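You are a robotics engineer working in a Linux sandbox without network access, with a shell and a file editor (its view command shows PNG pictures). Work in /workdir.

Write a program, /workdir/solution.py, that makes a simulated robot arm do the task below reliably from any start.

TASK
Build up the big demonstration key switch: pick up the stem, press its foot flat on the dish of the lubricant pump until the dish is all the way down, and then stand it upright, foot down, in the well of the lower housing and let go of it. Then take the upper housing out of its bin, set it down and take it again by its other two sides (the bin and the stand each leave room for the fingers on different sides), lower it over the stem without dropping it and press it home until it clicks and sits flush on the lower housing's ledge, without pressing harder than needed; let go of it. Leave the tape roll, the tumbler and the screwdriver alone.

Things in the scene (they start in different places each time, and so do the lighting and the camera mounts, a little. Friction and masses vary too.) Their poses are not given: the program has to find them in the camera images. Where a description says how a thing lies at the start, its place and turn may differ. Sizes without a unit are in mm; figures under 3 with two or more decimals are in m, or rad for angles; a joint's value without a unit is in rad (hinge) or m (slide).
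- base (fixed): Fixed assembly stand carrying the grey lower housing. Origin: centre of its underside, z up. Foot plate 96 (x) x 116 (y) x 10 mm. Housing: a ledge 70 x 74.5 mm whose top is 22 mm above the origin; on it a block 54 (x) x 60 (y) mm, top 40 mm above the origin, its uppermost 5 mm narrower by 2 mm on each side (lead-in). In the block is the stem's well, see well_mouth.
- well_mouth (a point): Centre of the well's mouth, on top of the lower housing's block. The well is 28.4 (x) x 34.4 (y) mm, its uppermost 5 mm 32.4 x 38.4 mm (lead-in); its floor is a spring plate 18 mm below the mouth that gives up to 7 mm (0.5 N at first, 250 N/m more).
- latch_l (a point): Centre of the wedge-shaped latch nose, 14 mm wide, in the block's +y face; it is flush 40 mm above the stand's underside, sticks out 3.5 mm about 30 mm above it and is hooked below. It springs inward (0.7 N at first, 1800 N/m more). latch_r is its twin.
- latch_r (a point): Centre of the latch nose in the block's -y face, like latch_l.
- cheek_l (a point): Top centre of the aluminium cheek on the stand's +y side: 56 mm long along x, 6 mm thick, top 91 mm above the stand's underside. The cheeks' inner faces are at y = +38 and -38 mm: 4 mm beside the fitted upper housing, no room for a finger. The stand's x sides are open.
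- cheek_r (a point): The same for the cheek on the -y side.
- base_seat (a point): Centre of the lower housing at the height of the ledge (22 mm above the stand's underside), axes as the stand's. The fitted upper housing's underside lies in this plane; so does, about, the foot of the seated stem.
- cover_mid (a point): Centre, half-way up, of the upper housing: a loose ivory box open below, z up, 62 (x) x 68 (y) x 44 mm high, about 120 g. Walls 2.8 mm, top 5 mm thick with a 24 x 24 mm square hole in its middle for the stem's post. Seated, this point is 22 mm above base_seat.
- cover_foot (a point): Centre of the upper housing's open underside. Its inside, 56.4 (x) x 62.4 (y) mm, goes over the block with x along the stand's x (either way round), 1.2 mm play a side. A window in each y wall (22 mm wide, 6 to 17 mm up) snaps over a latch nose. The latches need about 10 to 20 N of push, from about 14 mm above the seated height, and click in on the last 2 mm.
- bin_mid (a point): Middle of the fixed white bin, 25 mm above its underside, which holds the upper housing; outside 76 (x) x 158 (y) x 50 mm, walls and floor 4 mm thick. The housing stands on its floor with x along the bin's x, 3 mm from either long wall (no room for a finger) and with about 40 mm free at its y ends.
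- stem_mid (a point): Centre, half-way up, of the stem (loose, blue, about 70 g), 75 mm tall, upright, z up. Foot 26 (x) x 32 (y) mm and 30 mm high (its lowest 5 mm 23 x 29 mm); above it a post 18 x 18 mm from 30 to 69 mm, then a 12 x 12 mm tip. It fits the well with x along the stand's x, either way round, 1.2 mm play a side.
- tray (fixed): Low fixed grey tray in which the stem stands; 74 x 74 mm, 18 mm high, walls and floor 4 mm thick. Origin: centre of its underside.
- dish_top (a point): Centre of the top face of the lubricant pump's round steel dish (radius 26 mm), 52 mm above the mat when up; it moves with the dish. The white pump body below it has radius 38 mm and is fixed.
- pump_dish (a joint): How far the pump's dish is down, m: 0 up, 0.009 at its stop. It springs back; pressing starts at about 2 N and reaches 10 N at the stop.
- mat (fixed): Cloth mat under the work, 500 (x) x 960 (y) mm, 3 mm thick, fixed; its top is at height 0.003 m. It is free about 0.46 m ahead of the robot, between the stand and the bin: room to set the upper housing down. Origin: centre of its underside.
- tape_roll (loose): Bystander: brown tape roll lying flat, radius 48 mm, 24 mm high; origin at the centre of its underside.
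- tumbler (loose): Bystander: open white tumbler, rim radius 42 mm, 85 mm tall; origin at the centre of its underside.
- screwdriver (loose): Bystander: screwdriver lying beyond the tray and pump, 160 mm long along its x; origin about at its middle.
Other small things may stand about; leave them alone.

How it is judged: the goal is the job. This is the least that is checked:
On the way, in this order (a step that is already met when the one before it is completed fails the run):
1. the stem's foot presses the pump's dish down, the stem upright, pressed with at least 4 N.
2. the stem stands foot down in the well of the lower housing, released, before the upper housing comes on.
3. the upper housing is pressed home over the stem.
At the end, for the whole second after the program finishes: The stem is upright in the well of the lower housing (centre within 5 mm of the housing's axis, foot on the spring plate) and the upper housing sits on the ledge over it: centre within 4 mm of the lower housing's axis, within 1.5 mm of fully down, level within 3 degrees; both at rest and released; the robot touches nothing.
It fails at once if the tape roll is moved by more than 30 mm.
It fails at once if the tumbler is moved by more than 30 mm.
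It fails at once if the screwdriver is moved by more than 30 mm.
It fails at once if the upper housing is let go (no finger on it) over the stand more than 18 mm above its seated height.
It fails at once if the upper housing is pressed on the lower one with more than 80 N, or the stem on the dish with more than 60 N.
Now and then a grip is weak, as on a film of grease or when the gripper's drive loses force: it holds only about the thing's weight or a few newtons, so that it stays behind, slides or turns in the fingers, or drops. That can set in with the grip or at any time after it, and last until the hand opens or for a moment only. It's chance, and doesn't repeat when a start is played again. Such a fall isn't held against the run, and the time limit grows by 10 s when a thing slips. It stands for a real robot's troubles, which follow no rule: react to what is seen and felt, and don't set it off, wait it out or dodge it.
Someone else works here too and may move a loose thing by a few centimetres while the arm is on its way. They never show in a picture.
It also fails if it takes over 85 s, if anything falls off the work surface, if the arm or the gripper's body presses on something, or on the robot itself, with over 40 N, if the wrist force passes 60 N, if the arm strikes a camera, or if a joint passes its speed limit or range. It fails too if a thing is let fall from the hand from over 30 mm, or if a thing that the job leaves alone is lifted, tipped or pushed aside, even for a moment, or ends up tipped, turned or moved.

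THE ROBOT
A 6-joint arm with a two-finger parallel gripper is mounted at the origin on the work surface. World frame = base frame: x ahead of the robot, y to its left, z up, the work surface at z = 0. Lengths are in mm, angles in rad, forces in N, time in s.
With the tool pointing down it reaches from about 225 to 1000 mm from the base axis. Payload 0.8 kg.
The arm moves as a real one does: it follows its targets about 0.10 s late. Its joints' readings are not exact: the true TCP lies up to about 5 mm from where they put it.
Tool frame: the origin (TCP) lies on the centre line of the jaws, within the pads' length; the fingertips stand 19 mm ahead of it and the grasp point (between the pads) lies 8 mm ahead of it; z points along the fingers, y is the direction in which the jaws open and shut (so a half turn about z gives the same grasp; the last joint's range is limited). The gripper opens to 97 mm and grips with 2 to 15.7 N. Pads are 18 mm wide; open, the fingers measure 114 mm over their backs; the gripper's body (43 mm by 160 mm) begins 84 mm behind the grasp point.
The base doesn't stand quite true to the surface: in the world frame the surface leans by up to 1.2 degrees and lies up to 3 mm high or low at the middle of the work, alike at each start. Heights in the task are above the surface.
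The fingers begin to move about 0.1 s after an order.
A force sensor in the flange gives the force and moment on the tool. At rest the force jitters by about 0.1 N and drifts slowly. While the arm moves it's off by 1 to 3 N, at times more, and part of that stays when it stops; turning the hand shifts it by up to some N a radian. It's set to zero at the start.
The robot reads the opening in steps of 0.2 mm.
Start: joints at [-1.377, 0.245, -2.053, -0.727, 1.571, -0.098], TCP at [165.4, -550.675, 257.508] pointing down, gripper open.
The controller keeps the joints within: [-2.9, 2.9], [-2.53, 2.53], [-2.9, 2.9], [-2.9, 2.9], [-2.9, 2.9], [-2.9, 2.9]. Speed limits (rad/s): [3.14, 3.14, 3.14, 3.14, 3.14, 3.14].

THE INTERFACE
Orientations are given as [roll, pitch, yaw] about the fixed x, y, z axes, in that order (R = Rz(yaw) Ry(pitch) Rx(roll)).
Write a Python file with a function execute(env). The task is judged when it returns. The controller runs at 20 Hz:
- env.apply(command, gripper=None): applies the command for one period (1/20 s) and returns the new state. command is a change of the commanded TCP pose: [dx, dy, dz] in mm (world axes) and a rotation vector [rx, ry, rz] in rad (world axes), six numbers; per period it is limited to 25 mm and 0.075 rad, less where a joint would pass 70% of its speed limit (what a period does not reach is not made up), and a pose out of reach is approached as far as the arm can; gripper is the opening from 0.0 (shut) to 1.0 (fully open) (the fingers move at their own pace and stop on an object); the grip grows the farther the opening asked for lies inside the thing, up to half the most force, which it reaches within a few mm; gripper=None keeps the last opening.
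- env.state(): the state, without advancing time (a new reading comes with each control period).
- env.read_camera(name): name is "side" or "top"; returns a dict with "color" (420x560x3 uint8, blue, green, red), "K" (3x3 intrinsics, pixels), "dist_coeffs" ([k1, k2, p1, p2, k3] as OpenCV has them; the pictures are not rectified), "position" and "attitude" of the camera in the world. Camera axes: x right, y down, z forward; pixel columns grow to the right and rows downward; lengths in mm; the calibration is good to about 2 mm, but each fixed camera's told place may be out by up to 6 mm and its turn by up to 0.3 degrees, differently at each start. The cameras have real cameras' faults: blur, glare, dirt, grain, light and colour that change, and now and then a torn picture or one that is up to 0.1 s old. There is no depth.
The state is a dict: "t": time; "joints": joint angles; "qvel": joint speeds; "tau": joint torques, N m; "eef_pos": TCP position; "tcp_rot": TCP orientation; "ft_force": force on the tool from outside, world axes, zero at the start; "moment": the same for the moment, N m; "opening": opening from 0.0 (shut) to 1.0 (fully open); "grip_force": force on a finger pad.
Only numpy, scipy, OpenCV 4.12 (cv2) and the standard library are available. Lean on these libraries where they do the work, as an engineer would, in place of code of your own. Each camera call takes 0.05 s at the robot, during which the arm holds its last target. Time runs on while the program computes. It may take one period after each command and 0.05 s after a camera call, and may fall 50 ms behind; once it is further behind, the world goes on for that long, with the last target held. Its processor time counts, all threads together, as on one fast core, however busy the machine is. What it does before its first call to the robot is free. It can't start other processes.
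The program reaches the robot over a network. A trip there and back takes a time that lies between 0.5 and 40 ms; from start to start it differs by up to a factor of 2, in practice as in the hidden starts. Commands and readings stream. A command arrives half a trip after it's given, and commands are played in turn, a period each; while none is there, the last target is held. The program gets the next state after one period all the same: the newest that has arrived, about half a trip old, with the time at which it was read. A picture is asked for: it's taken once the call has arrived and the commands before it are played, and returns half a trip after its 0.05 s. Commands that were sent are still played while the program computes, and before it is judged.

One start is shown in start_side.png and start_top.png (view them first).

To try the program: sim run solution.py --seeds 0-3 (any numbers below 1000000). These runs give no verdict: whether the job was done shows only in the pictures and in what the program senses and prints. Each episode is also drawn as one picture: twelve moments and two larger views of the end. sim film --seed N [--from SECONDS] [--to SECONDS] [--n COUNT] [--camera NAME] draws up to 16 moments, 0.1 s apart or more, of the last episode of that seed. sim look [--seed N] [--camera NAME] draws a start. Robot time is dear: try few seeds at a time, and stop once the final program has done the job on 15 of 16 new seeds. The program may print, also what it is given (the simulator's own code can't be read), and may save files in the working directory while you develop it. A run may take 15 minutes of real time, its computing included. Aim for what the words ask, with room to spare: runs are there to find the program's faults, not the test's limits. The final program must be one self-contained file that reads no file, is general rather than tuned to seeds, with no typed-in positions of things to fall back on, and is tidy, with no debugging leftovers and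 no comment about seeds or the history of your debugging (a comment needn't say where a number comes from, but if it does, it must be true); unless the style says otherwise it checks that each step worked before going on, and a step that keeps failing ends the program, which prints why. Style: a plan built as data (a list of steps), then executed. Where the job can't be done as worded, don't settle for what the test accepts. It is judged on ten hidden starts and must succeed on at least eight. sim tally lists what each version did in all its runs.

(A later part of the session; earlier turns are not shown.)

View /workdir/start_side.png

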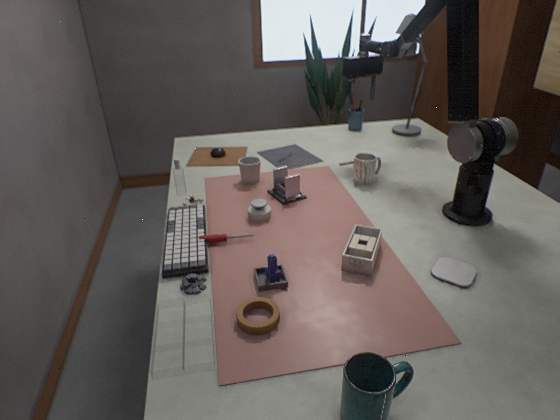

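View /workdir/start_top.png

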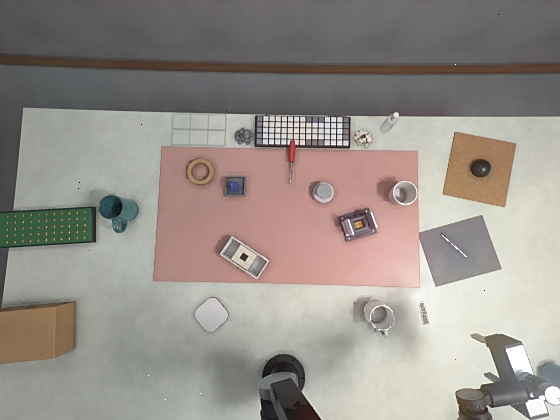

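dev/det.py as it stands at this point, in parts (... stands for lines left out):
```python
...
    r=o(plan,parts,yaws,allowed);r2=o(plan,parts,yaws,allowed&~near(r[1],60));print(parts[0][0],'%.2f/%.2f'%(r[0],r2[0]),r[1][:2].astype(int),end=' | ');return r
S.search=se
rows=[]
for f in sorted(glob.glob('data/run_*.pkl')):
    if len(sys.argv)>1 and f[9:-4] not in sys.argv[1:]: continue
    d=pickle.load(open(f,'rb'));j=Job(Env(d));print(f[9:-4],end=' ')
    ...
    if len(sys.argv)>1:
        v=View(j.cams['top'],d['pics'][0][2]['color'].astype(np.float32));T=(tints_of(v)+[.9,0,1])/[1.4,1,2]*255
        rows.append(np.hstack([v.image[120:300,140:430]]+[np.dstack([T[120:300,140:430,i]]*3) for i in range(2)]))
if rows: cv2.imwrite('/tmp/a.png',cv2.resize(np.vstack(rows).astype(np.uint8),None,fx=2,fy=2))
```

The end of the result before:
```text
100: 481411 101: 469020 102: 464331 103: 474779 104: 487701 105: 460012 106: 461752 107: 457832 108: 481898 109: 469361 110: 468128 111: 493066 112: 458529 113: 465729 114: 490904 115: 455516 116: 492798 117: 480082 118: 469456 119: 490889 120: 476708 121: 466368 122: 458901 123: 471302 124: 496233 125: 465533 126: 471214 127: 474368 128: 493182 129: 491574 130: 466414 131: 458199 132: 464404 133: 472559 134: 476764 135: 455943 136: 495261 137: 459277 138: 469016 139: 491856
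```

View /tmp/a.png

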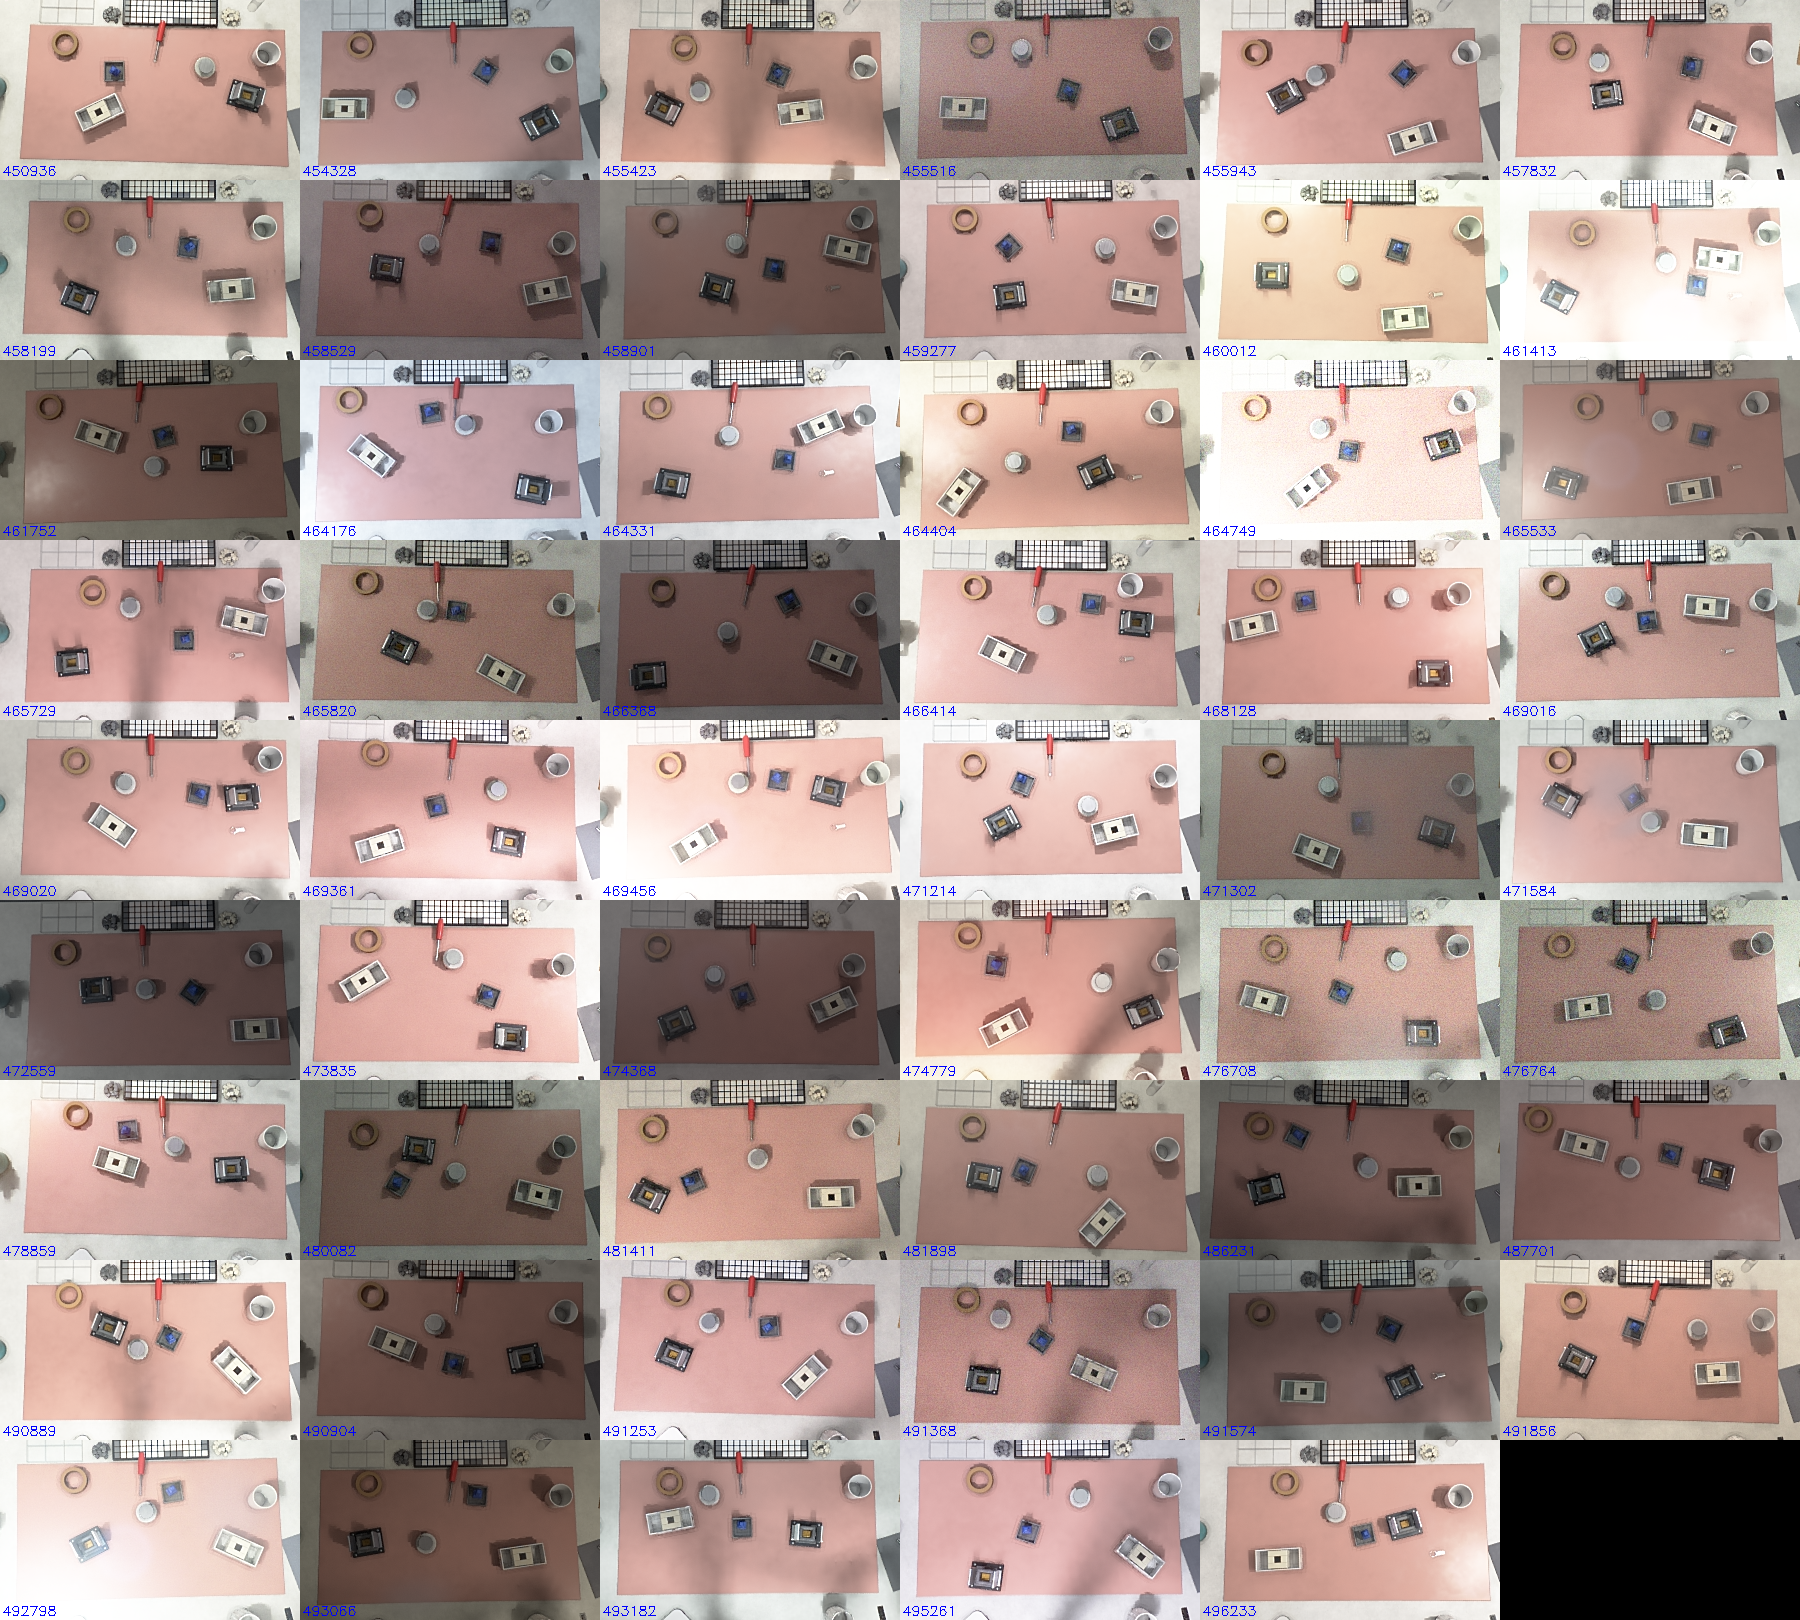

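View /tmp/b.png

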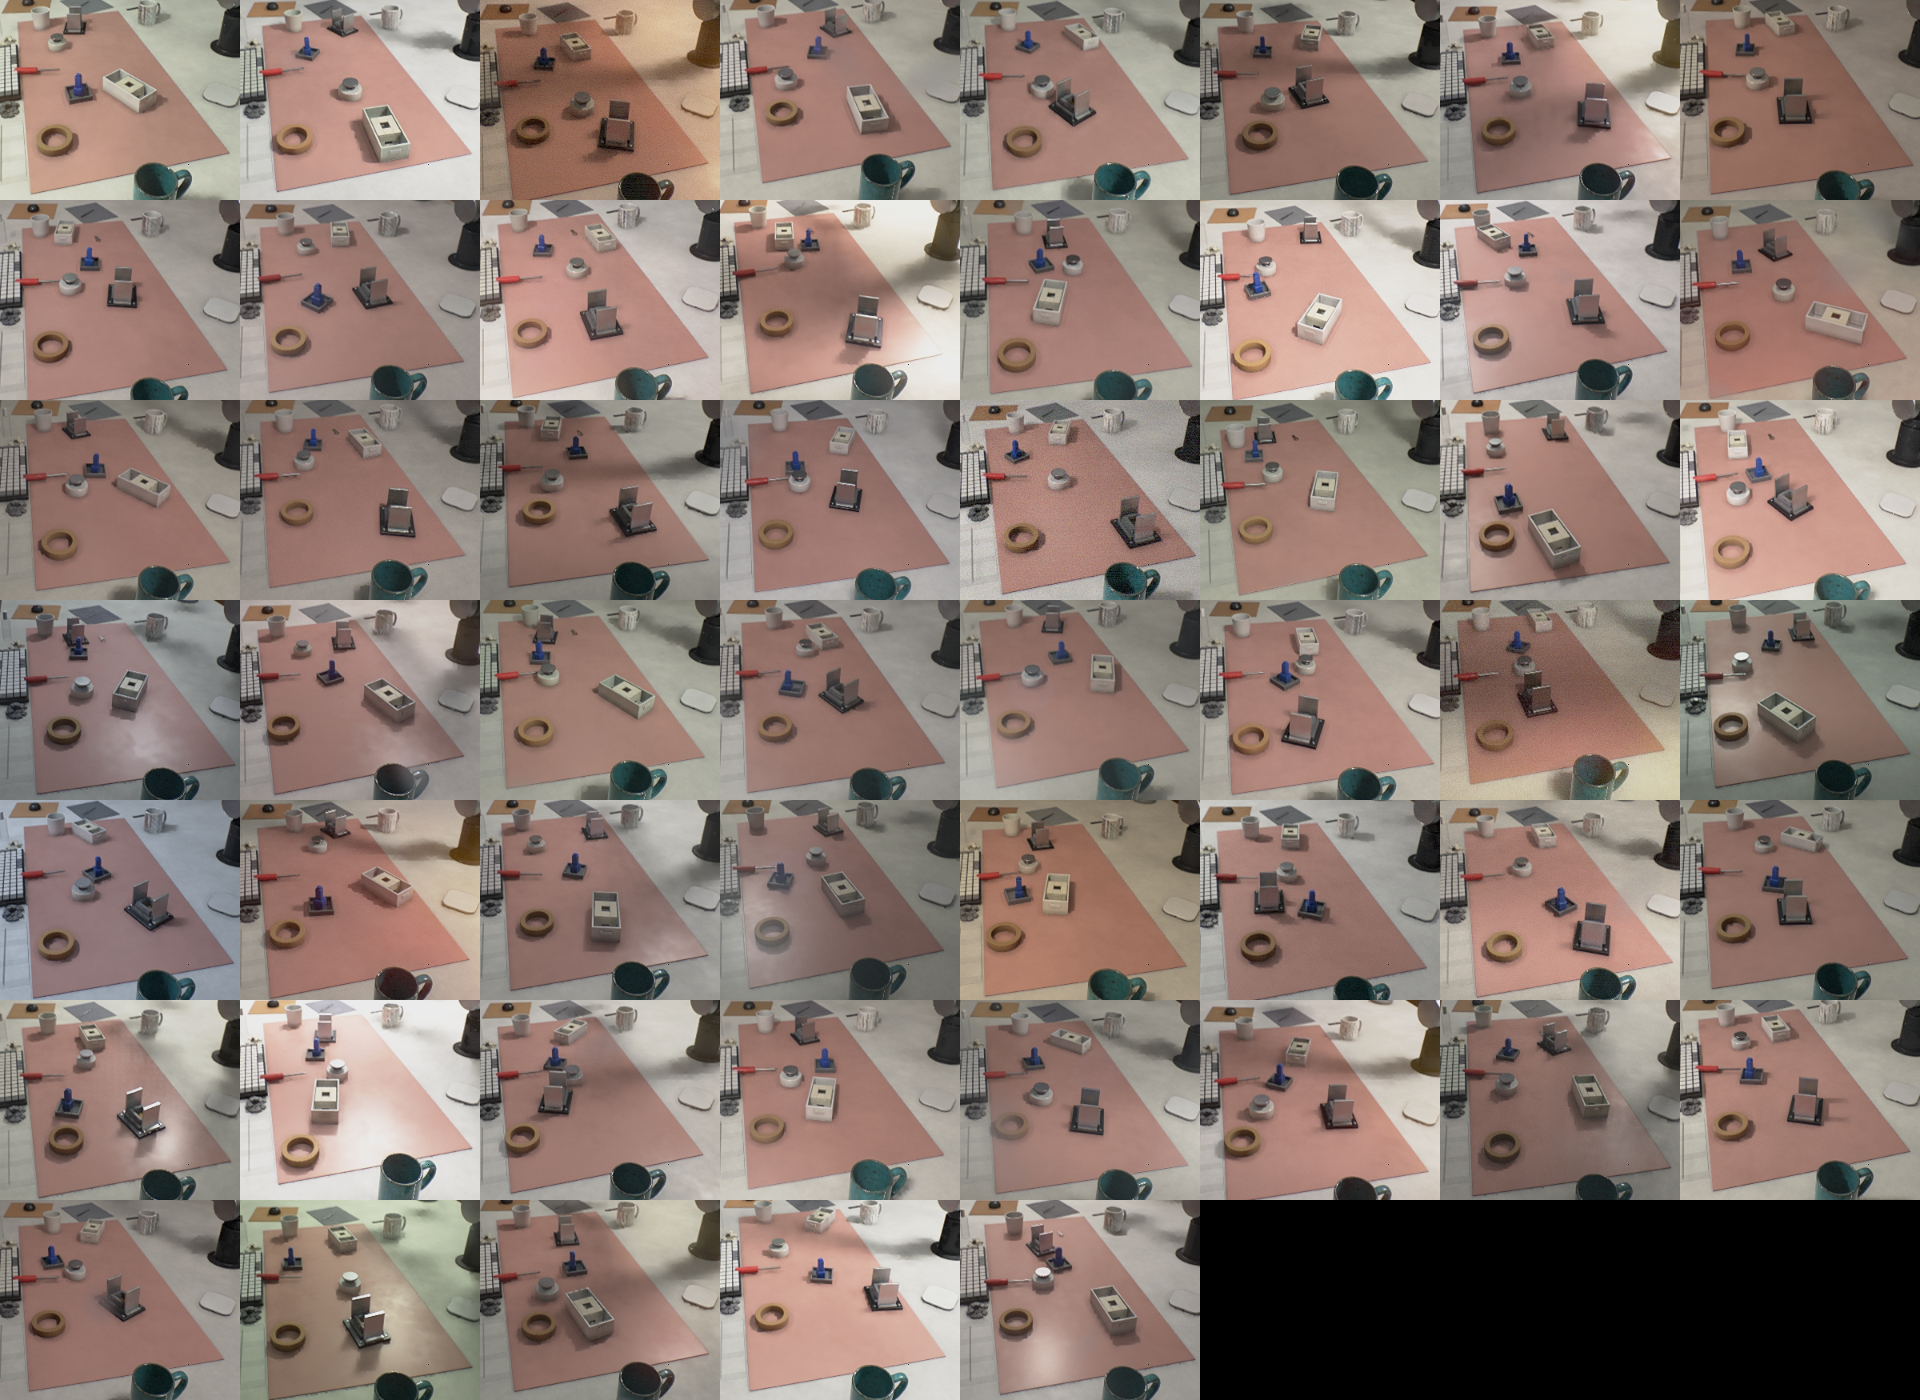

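```bash
cd /workdir; python3 - <<'E'
s=open('solution.py').read()
def rep(a,b):
    global s
    assert s.count(a)>=1,a
    s=s.replace(a,b)
def between(a,b,new):
    global s
    i=s.index(a);j=s.index(b,i) if b else len(s)
    s=s[:i]+new+s[j:]
between("def tints_of","# ================================================================ fine fit",'''def plan_view(cam, image, z):
    """The picture resampled on GRID at height z."""
    return sample(image, cam.project(np.dstack([GRID, np.full(GRID.shape[:2], z)])))


def tints_of(view, z=0.0):
    """Tints on GRID at height z, judged against the mat's colour nearby."""
    rim = int(MARGIN / CELL) + 4
    inner = plan_view(view.cam, view.image, 0.0)[rim:-rim, rim:-rim].astype(np.uint8)
    mat = cv2.medianBlur(cv2.copyMakeBorder(inner, *[rim + 40] * 4, cv2.BORDER_REFLECT), 71)[40:-40, 40:-40]

    def colour(image):
        b, g, r = cv2.split(np.log(image + np.float32(8)))
        return np.array([g, r - g, g - b])

    mat = colour(cv2.GaussianBlur(mat.astype(np.float32), (0, 0), 4))
    bright, red, yellow = colour(plan_view(view.cam, view.image, z)) - mat
    unlike = np.hypot(np.minimum(red, np.maximum(red - mat[1], 0)), yellow) / np.maximum(mat[1], 0.12)
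    return np.dstack([np.clip(bright, -0.9, 0.5), np.clip(unlike, 0, 1), np.clip(yellow / 0.4, -1, 1)])


def near(pose, radius):
    return np.linalg.norm(GRID - pose[:2], axis=2) < radius


def cells_of(points):
    """Points on the mat as pixels of a plan view."""
    return ((points[:, 1::-1] - GRID[0, 0, ::-1]) / CELL).round().astype(np.int32)


def prisms_of(parts, pose):
    return sorted((p for shape, z in parts for p in placed(shape, pose + [0, 0, z, 0])), key=lambda p: p[2])


def likeness(cam, tints, parts, pose):
    """How well parts at pose, drawn in perspective in their usual tints, match a plan view at the mat's height."""
    drawing = np.zeros_like(tints)
    for outline, z0, z1, tint in prisms_of(parts, pose):
        low, high = (cells_of(cam.p[:2] + (outline - cam.p[:2]) * cam.p[2] / (cam.p[2] - z)) for z in (z0, z1))
        cv2.fillConvexPoly(drawing, cv2.convexHull(np.vstack([low, high])), (tint[0] - 0.3, *tint[1:]))
        cv2.fillConvexPoly(drawing, high, tint)
    area = (cv2.dilate(drawing[..., 1], np.ones((13, 13), np.uint8)) > 0) & ON_MAT
    a, b = (v - v.mean(0) for v in (cv2.GaussianBlur(drawing, (0, 0), 1.2)[area], tints[area]))
    return (a * b).sum() / (np.linalg.norm(a) * np.linalg.norm(b) + 1e-6)


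def search(views, parts, height, yaws, allowed):
    """Score and rough pose of parts, a list of (shape, z): matched in the top view, vetted in the side view."""
    top, side = views
    plan, side_tints = tints_of(top, height), tints_of(side)
    scores = []
    for yaw in yaws:
        prisms = prisms_of(parts, np.array([0, 0, 0, yaw]))
        half = np.ceil(np.abs(np.vstack([p[0] for p in prisms])).max(0) / CELL).astype(int) + 3
        size = 2 * half + 1
        fine = np.zeros((*size * 3, 3), np.float32)
        for outline, _, _, tint in prisms:
            cv2.fillConvexPoly(fine, ((outline / CELL + half) * 3 + 1).round().astype(np.int32)[:, ::-1].copy(), tint)
        template = cv2.GaussianBlur(cv2.resize(fine, tuple(size[::-1]), interpolation=cv2.INTER_AREA), (0, 0), 1.0)
        padded = cv2.copyMakeBorder(plan, half[0], half[0], half[1], half[1], cv2.BORDER_REPLICATE)
        scores.append(cv2.matchTemplate(padded, template, cv2.TM_CCOEFF_NORMED))
    scores = np.where(allowed, scores, -1)
    found = []
    for _ in range(6):
        k, i, j = np.unravel_index(scores.argmax(), scores.shape)
        pose = np.r_[GRID[i, j], 0, yaws[k]]
        found.append(((scores[k, i, j] + likeness(side.cam, side_tints, parts, pose)) / 2, pose))
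        scores[:, near(pose, 35)] = -1
    search.found = found
    return max(found, key=lambda f: f[0])


''')
rep("CELL = 3.0\n","CELL, MARGIN = 3.0, 45.0\n");rep("np.arange(-s / 2 - 45, s / 2 + 45, CELL)","np.arange(-s / 2 - MARGIN, s / 2 + MARGIN, CELL)")
rep("rough search in the top picture","rough search in plan views of the mat")
between("    def map_heights","    def free_spot",'''    def map_heights(self, views):
        """How high things stand on GRID. Whatever is not recognised counts as tall as the cheeks."""
        taken = np.ones_like(ON_MAT)
        for view in views:
            tints = cv2.GaussianBlur(tints_of(view), (0, 0), 1.0)
            taken &= cv2.dilate((tints[..., 1] + np.abs(tints[..., 0]) / 2 > 0.33).astype(np.uint8), np.ones((5, 5))) > 0
        self.heights = np.where(taken | ~ON_MAT, CHEEK_TOP, 0.0)
        top = views[0].cam
        for name, height in (("tray", 18), ("pump", DISH_TOP), ("bin", BIN_HEIGHT), ("stand", SEAT + STEM_HEIGHT)):
            corners = corners_of(name, self.scene[name])
            outline = cv2.convexHull(cells_of(np.vstack([corners, top.on_plane(top.project(corners))])))
            area = cv2.fillConvexPoly(np.zeros(taken.shape, np.uint8), outline, 1)
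            self.heights[cv2.dilate(area, np.ones((7, 7))) > 0] = height

''')
rep("        tints = tints_of(views[0])\n","")
rep("search(plan_view(views[0].cam, tints, height), parts, yaws, allowed)","search(views, parts, height, yaws, allowed)")
rep("if score < 0.5:\n                raise Failed(f\"the {parts[0][0]} is not in the top picture\")","if score < 0.3:\n                raise Failed(f\"the {parts[0][0]} is not in the pictures\")")
rep("self.map_heights(tints)","self.map_heights(views)")
rep("        plan = plan_view(views[0].cam, tints_of(views[0]), COVER_HEIGHT)\n","")
rep('search(plan, [("cover", 0)], HALF_TURN[:8], allowed)','search(views, [("cover", 0)], COVER_HEIGHT, HALF_TURN[:8], allowed)')
rep('''    points = local(pose, [np.c_[rectangle(46, 30), np.full(4, COVER_HEIGHT)]])
    return np.median(sample(tints_of(top)[..., 0], top.cam.project(points))) > 0.15''','''    j, i = cells_of(local(pose, np.c_[rectangle(46, 30), np.zeros(4)])).T
    return np.median(tints_of(top, pose[2] + COVER_HEIGHT)[i, j, 0]) > 0.0''')
open('solution.py','w').write(s)
E
cat > dev/det.py <<'E'
import sys,pickle,numpy as np,glob,time
sys.path.insert(0,'.')
import solution as S
from solution import *
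np.set_printoptions(precision=1,suppress=True,linewidth=200)
class Env:
    def __init__(s,d): s.q={n:[p[2] for p in d['pics'] if p[1]==n][:3] for n in('top','side')};s.k=0
    def read_camera(s,n): s.k+=1;return s.q[n][s.k%3]
    def state(s): return dict(eef_pos=np.zeros(3),tcp_rot=np.zeros(3),ft_force=np.zeros(3),moment=np.zeros(3),opening=1,grip_force=0)
o=S.search;ol=S.likeness
def se(*a):
    L=[]
    S.likeness=lambda *b:(L.append(ol(*b)),L[-1])[1]
    r=o(*a);f=sorted([x[0] for x in se.found])[::-1];print(a[1][0][0],'%.2f/%.2f'%(f[0],f[1]),end=' | ');return r
S.search=se
rows=[];H=[]
for f in sorted(glob.glob('data/run_*.pkl')):
    if len(sys.argv)>1 and f[9:-4] not in sys.argv[1:]: continue
    d=pickle.load(open(f,'rb'));j=Job(Env(d));print(f[9:-4],end=' ');t=time.process_time()
    try:j.survey()
    except Failed as e: print(e);continue
    t=time.process_time()-t
    V=[j.view('top'),j.view('side')];sc=j.scene
    a=fit(V[:1],sc,['stand'])['stand']-sc['stand']
    b=[np.linalg.norm((fit(V[1:],sc,[n],rounds=4)[n]-sc[n])[:2]) for n in('stem','cover','pump')]
    pts=local(sc['stem'],[[[0,0,z] for z in(66,69,72)]]);bl=np.median(sample(blueness(V[1].image),V[1].cam.project(pts)))
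    pts=local(sc['cover'],[np.c_[np.vstack([[0,0],rectangle(44,48)]),np.full(5,44)]]);hs=[(lambda v:v[0]/np.median(v[1:]))(sample(v.image[...,1],v.cam.project(pts))[0]) for v in V]
    print('%.1fs'%t,j.arm.p,'dyaw %.1f'%np.degrees(a[3]),np.array(b),'blue %.2f hole %.2f %.2f'%(bl,*hs),j.is_still_there('stem'),j.is_still_there('cover'),'cov',(rot_z(-sc['bin'][3])@(sc['cover']-sc['bin'])[:3])[:2],'stem',(rot_z(-sc['tray'][3])@(sc['stem']-sc['tray'])[:3])[:2])
    im=np.clip(plan_view(V[0].cam,V[0].image,0),0,255).astype(np.uint8)
    im[cv2.morphologyEx((j.heights==91).astype(np.uint8),cv2.MORPH_GRADIENT,np.ones((2,2)))>0]=(0,0,255)
    for n in sc:
        for c,z0,z1,_ in placed(n,sc[n])[-4:]: cv2.polylines(im,[cells_of(V[0].cam.on_plane(V[0].cam.project(np.c_[c,np.full(len(c),z1)])))],True,(0,255,0))
    cv2.circle(im,tuple(map(int,cells_of(j.free_spot(72,'stand','stand','cover')[None])[0])),20,(255,0,0))
    im=im[::-1,::-1].copy();cv2.putText(im,f[9:-4],(2,192),0,.45,(255,0,0));H.append(im)
while len(H)%6:H.append(H[0]*0)
cv2.imwrite('/tmp/a.png',np.vstack([np.hstack(H[i:i+6]) for i in range(0,len(H),6)]))
E
export OPENBLAS_NUM_THREADS=1; python3 dev/det.py
```

View /tmp/a.png

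```text
450936 stand 0.64/0.43 | bin 0.84/0.58 | pump 0.84/0.68 | tray 0.87/0.52 | 1.5s [566.   -1.    1.3] dyaw 0.2 [0.2 0.3 0.1] blue 0.37 hole 0.21 0.27 True True cov [0.9 2.4] stem [-3.2 -3.7]
454328 stand 0.80/0.48 | bin 0.77/0.47 | pump 0.84/0.63 | tray 0.90/0.48 | 1.4s [562.9   1.2  -0.2] dyaw 0.2 [2.3 0.2 0.7] blue 0.41 hole 0.26 0.30 True True cov [-0.8 -0.8] stem [-2.1 -3.4]
455423 stand 0.65/0.44 | bin 0.65/0.48 | pump 0.74/0.47 | tray 0.86/0.45 | 1.6s [562.1  -2.6  -1.3] dyaw -0.1 [2.3 0.5 0.9] blue 0.28 hole 0.24 0.19 True True cov [0.7 2.8] stem [ 7.  -2.7]
455516 stand 0.78/0.50 | bin 0.77/0.53 | pump 0.77/0.63 | tray 0.89/0.49 | 1.5s [566.3  -4.7   1.1] dyaw -0.1 [0.1 0.1 1.3] blue 0.32 hole 0.42 0.36 True True cov [0.2 3. ] stem [0.4 2.2]
455943 stand 0.73/0.46 | bin 0.72/0.55 | pump 0.78/0.65 | tray 0.90/0.43 | 1.6s [562.6  -0.2   1.5] dyaw 0.0 [0.1 0.1 0.7] blue 0.43 hole 0.23 0.34 True True cov [-0.   0.3] stem [-2.   0.2]
457832 stand 0.74/0.49 | bin 0.81/0.58 | pump 0.80/0.53 | tray 0.88/0.44 | 1.4s [565.2  -2.   -0.1] dyaw -0.1 [3.7 0.3 0.9] blue 0.37 hole 0.23 0.32 True True cov [-0.7  3.3] stem [ 6.5 -0.1]
458199 stand 0.74/0.50 | bin 0.67/0.51 | pump 0.88/0.47 | tray 0.87/0.47 | 1.3s [561.5   0.6   1.2] dyaw 0.0 [3.  0.8 1.7] blue 0.36 hole 0.32 0.41 True True cov [ 1. -4.] stem [-3.3 -2.4]
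458529 stand 0.72/0.46 | bin 0.82/0.55 | pump 0.80/0.63 | tray 0.82/0.45 | 1.2s [564.7  -1.5   2.7] dyaw 0.2 [1.8 0.7 0.6] blue 0.36 hole 0.17 0.38 True True cov [-0.2  1. ] stem [3.2 6.8]
458901 stand 0.78/0.50 | bin 0.82/0.59 | pump 0.82/0.70 | tray 0.89/0.48 | 1.2s [561.7  -5.    2.5] dyaw 0.1 [2.2 1.2 0.6] blue 0.40 hole 0.28 0.36 True True cov [ 0.6 -0.4] stem [-1.9 -3.7]
459277 stand 0.77/0.55 | bin 0.86/0.68 | pump 0.83/0.67 | tray 0.89/0.50 | 1.3s [565.3  -2.5   2.3] dyaw -0.1 [0.3 1.3 0.7] blue 0.33 hole 0.38 0.49 True True cov [-0.2  1.8] stem [4.2 4.2]
460012 stand 0.76/0.48 | bin 0.80/0.57 | pump 0.85/0.70 | tray 0.84/0.48 | 1.5s [565.8   0.7  -0.2] dyaw 0.2 [2.  0.6 0.3] blue 0.32 hole 0.33 0.34 True True cov [-0.  -0.3] stem [ 2.3 -4.4]
461413 stand 0.76/0.48 | bin 0.67/0.45 | pump 0.76/0.53 | tray 0.82/0.41 | 1.5s [565.8  -2.1   2.1] dyaw -0.2 [1.7 0.9 3. ] blue 0.37 hole 0.45 0.31 True True cov [-0.8  1.3] stem [-4.4 -5.3]
461752 stand 0.69/0.55 | bin 0.87/0.60 | pump 0.85/0.65 | tray 0.88/0.47 | 1.6s [566.   -1.9   1. ] dyaw 0.1 [0.4 0.1 0.3] blue 0.40 hole 0.15 0.23 True True cov [-0.7 -0. ] stem [6.5 2.9]
464176 stand 0.71/0.55 | bin 0.85/0.64 | pump 0.74/0.63 | tray 0.89/0.46 | 1.3s [563.8  -1.3  -0.1] dyaw -0.0 [2.8 1.  1.4] blue 0.39 hole 0.33 0.37 True True cov [ 0.3 -0.3] stem [-0.1  4.3]
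464331 stand 0.81/0.47 | bin 0.65/0.41 | pump 0.77/0.49 | tray 0.84/0.35 | 1.2s [568.7  -3.7   3. ] dyaw -0.0 [2.  1.6 3.6] blue 0.36 hole 0.28 0.23 True True cov [ 0.5 -3.6] stem [-10.6  -4.4]
464404 stand 0.76/0.52 | bin 0.78/0.49 | pump 0.80/0.69 | tray 0.89/0.50 | 1.4s [566.3   1.5   2.3] dyaw 0.0 [2.1 0.8 0.1] blue 0.39 hole 0.20 0.29 True True cov [ 0.9 -2.4] stem [ 3.  -2.9]
464749 stand 0.65/0.46 | bin 0.55/0.48 | pump 0.71/0.47 | tray 0.85/0.38 | 1.6s [568.3   0.3  -0.4] dyaw 0.2 [1.  3.5 0.6] blue 0.39 hole 1.06 1.10 True False cov [-1.9 -3. ] stem [1.3 2.8]
465533 stand 0.79/0.54 | bin 0.77/0.50 | pump 0.84/0.62 | tray 0.88/0.49 | 1.3s [562.2   0.5   3.6] dyaw -0.0 [2.5 0.5 0.6] blue 0.43 hole 0.36 0.32 True True cov [-0.8 -4.3] stem [-6.9  3. ]
465729 stand 0.75/0.48 | bin 0.77/0.55 | pump 0.85/0.51 | tray 0.89/0.41 | 1.5s [568.9  -1.6   1.3] dyaw -0.2 [2.3 0.4 2.1] blue 0.32 hole 0.26 0.37 True True cov [-0.7 -1.6] stem [ 3.7 -3.2]
465820 stand 0.78/0.49 | bin 0.84/0.55 | pump 0.73/0.70 | tray 0.89/0.45 | 1.3s [571.9   0.8   1.5] dyaw 0.0 [0.6 1.8 0.2] blue 0.44 hole 0.13 0.39 True True cov [-1.3 -0.5] stem [1.  2.2]
466368 stand 0.71/0.49 | bin 0.80/0.58 | pump 0.83/0.65 | tray 0.86/0.42 | 1.3s [564.1  -2.5   1. ] dyaw -0.1 [2.5 0.5 0.5] blue 0.43 hole 0.22 0.43 True True cov [-0.7  1.9] stem [ 3.8 -0.8]
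466414 stand 0.71/0.56 | bin 0.89/0.62 | pump 0.87/0.52 | tray 0.84/0.34 | 1.4s [565.9  -1.9   1. ] dyaw 0.0 [2.7 1.4 0.5] blue 0.34 hole 0.26 0.21 True True cov [0.3 1. ] stem [0.9 7.5]
468128 stand 0.55/0.47 | bin 0.81/0.48 | pump 0.69/0.48 | tray 0.88/0.29 | 1.4s [563.   -3.3   4.1] dyaw 0.1 [0.6 0.2 2.1] blue 0.32 hole 0.23 0.32 True True cov [-0.3  1.3] stem [-3.3 -3.9]
469016 stand 0.82/0.51 | bin 0.83/0.58 | pump 0.84/0.51 | tray 0.87/0.34 | 1.7s [565.6  -2.7   1.2] dyaw -0.1 [0.4 3.6 0.1] blue 0.42 hole 0.29 0.40 True True cov [ 0.3 -2.7] stem [-1.   7.4]
469020 stand 0.60/0.52 | bin 0.79/0.57 | pump 0.78/0.48 | tray 0.85/0.49 | 1.5s [565.7  -2.6   1.6] dyaw 0.2 [0.3 0.4 2. ] blue 0.37 hole 0.21 0.16 True True cov [-0.  1.] stem [-5.4  0.5]
469361 stand 0.69/0.44 | bin 0.66/0.46 | pump 0.71/0.45 | tray 0.83/0.46 | 1.4s [562.6  -2.9   1.6] dyaw -0.1 [3.1 0.2 3.8] blue 0.30 hole 0.28 0.26 True True cov [ 0.8 -3.1] stem [-7.9  0.2]
469456 stand 0.64/0.49 | bin 0.74/0.54 | pump 0.82/0.62 | tray 0.75/0.44 | 1.8s [564.9  -2.    2.7] dyaw 0.2 [1.8 0.5 0.8] blue 0.41 hole 0.46 0.26 True True cov [-0.1  0.6] stem [ 6.7 -4. ]
471214 stand 0.82/0.43 | bin 0.79/0.52 | pump 0.78/0.64 | tray 0.74/0.47 | 1.5s [566.7  -3.2   2.4] dyaw 0.0 [1.7 1.  1.3] blue 0.34 hole 0.19 0.33 True True cov [-0.7  0.8] stem [  8.6 -13.6]
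471302 stand 0.77/0.53 | bin 0.87/0.62 | pump 0.85/0.72 | tray 0.86/0.47 | 1.5s [567.   -2.2   1.9] dyaw -0.3 [0.  1.8 0.8] blue 0.35 hole 0.28 0.30 True True cov [-0.4  1.8] stem [-1.4 12. ]
471584 stand 0.74/0.50 | bin 0.79/0.58 | pump 0.81/0.54 | tray 0.86/0.45 | 1.6s [565.3  -0.9   1.2] dyaw -0.0 [0.1 2.7 0.6] blue 0.42 hole 0.23 0.44 True True cov [-0.6 -0.1] stem [-4.8 -4.5]
472559 stand 0.59/0.47 | bin 0.75/0.51 | pump 0.78/0.61 | tray 0.85/0.45 | 1.5s [564.8  -3.2   2.7] dyaw 0.2 [1.2 1.2 0.4] blue 0.41 hole 0.17 0.52 True True cov [ 0.4 -3. ] stem [ 4.4 -4. ]
473835 stand 0.64/0.47 | bin 0.76/0.48 | pump 0.70/0.48 | tray 0.86/0.44 | 1.5s [565.6   3.    1.6] dyaw 0.1 [3.1 0.  0.4] blue 0.28 hole 0.18 0.29 True True cov [0.5 2.9] stem [ 2.8 -3.8]
474368 stand 0.84/0.46 | bin 0.83/0.57 | pump 0.74/0.66 | tray 0.87/0.53 | 1.7s [564.2   0.4   4.1] dyaw 0.1 [0.8 2.4 1.2] blue 0.46 hole 0.25 0.30 True True cov [ 0.1 -1.4] stem [-4.7  1.2]
474779 stand 0.67/0.37 | bin 0.50/0.37 | pump 0.75/0.55 | tray 0.80/0.34 | 1.4s [563.    6.8   1. ] dyaw 0.1 [0.5 0.6 2.5] blue 0.27 hole 0.33 0.30 True True cov [-0.7 -3. ] stem [-2.7 -3.7]
476708 stand 0.64/0.54 | bin 0.83/0.57 | pump 0.75/0.52 | tray 0.92/0.50 | 1.3s [566.3  -5.1   0.5] dyaw 0.1 [0.6 0.  3.4] blue 0.37 hole 0.18 0.34 True True cov [0.3 1.9] stem [-5.1  0.6]
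476764 stand 0.67/0.51 | bin 0.79/0.53 | pump 0.81/0.51 | tray 0.88/0.45 | 1.3s [564.1  -5.3   1.4] dyaw -0.0 [1.  0.1 2.2] blue 0.20 hole 0.27 0.39 True True cov [-0.6 -0.8] stem [-1.7  1.2]
478859 stand 0.70/0.51 | bin 0.80/0.59 | pump 0.83/0.69 | tray 0.79/0.40 | 1.6s [566.   -1.    3.7] dyaw 0.1 [2.5 2.3 0.5] blue 0.34 hole 0.27 0.22 True True cov [-0.1 -1.6] stem [-6.   7.3]
480082 stand 0.66/0.52 | bin 0.77/0.56 | pump 0.72/0.53 | tray 0.87/0.53 | 1.6s [562.6   0.1   0.5] dyaw -0.3 [0.2 0.7 2.6] blue 0.43 hole 0.11 0.30 True True cov [-0.5  2.1] stem [ 0.7 -2.6]
481411 stand 0.78/0.47 | bin 0.77/0.42 | pump 0.85/0.59 | tray 0.86/0.47 | 1.3s [564.8  -5.5   1. ] dyaw 0.1 [0.7 0.7 2. ] blue 0.36 hole 0.11 0.50 True True cov [ 0.7 -0.5] stem [5.4 6.9]
481898 stand 0.70/0.45 | bin 0.82/0.48 | pump 0.85/0.69 | tray 0.88/0.51 | 1.4s [567.2  -2.1   1.2] dyaw -0.3 [1.2 1.4 1. ] blue 0.40 hole 0.32 0.25 True True cov [-0.4 -2.2] stem [1.4 0.7]
486231 stand 0.71/0.46 | bin 0.67/0.49 | pump 0.76/0.53 | tray 0.89/0.48 | 1.3s [563.4  -5.3   2.8] dyaw -0.3 [0.7 0.5 1. ] blue 0.31 hole 0.12 0.35 True True cov [-1.1 -0.5] stem [-4.  -5.3]
487701 stand 0.59/0.47 | bin 0.76/0.51 | pump 0.69/0.46 | tray 0.81/0.33 | 1.7s [560.9   1.7   1. ] dyaw -0.0 [1.8 1.3 2.6] blue 0.36 hole 0.19 0.28 True True cov [-1.   1.4] stem [4.7 5.9]
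490889 stand 0.64/0.56 | bin 0.77/0.56 | pump 0.66/0.60 | tray 0.88/0.54 | 1.7s [564.6   3.9   0.2] dyaw 0.0 [1.1 0.3 3.3] blue 0.38 hole 0.31 0.14 True True cov [0.  3.4] stem [-5.4 -0.6]
490904 stand 0.75/0.50 | bin 0.84/0.54 | pump 0.84/0.68 | tray 0.89/0.46 | 1.5s [563.7  -3.1   3.2] dyaw 0.2 [1.  0.4 0.7] blue 0.41 hole 0.20 0.27 True True cov [-0.7  2.8] stem [-0.4 -1.4]
491253 stand 0.81/0.49 | bin 0.82/0.47 | pump 0.86/0.65 | tray 0.88/0.50 | 1.4s [564.    2.2   0.7] dyaw -0.1 [1.6 1.2 1.3] blue 0.35 hole 0.28 0.27 True True cov [-1.  1.] stem [-4.4  5. ]
491368 stand 0.73/0.52 | bin 0.78/0.59 | pump 0.79/0.63 | tray 0.88/0.51 | 1.6s [565.1  -0.    2.2] dyaw 0.0 [0.4 1.2 0.8] blue 0.39 hole 0.23 0.26 True True cov [0.5 3.3] stem [-6.7 -1.6]
491574 stand 0.80/0.47 | bin 0.78/0.53 | pump 0.83/0.52 | tray 0.91/0.36 | 1.5s [561.8  -2.6   3.2] dyaw -0.1 [1.7 0.  2.6] blue 0.29 hole 0.20 0.29 True True cov [ 0.3 -1.5] stem [-1.7  1.3]
491856 stand 0.75/0.44 | bin 0.75/0.56 | pump 0.82/0.66 | tray 0.85/0.48 | 1.2s [567.5  -3.    0.6] dyaw 0.1 [0.5 0.7 0.4] blue 0.39 hole 0.32 0.24 True True cov [0.5 3.6] stem [-2.5 -6.6]
492798 stand 0.77/0.56 | bin 0.88/0.69 | pump 0.84/0.68 | tray 0.89/0.51 | 1.3s [562.3  -0.2   0.6] dyaw 0.6 [0.8 0.4 0.1] blue 0.42 hole 0.51 0.36 True True cov [-1.1 -0.5] stem [2.2 4. ]
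493066 stand 0.68/0.44 | bin 0.61/0.37 | pump 0.68/0.52 | tray 0.85/0.50 | 1.3s [567.3  -5.    1.4] dyaw -0.1 [4.6 0.7 0.9] blue 0.34 hole 0.25 0.25 True True cov [-0.8 -0. ] stem [-0.1 -3.7]
493182 stand 0.75/0.46 | bin 0.80/0.52 | pump 0.84/0.52 | tray 0.84/0.50 | 1.5s [564.8  -0.9   2. ] dyaw -0.1 [3.6 0.2 1.7] blue 0.34 hole 0.40 0.39 True True cov [ 0.8 -3.6] stem [8.9 1.7]
495261 stand 0.70/0.48 | bin 0.83/0.57 | pump 0.83/0.64 | tray 0.87/0.43 | 1.3s [567.5   3.    1.1] dyaw -0.1 [1.4 0.7 2.5] blue 0.44 hole 0.27 0.34 True True cov [-0.6  3.6] stem [ 6.5 -4.7]
496233 stand 0.60/0.46 | bin 0.74/0.50 | pump 0.69/0.47 | tray 0.85/0.49 | 1.5s [567.    0.    1.3] dyaw -0.1 [1.7 0.3 1.4] blue 0.26 hole 0.23 0.30 True True cov [0.4 1. ] stem [-1.9 -7.7]
```

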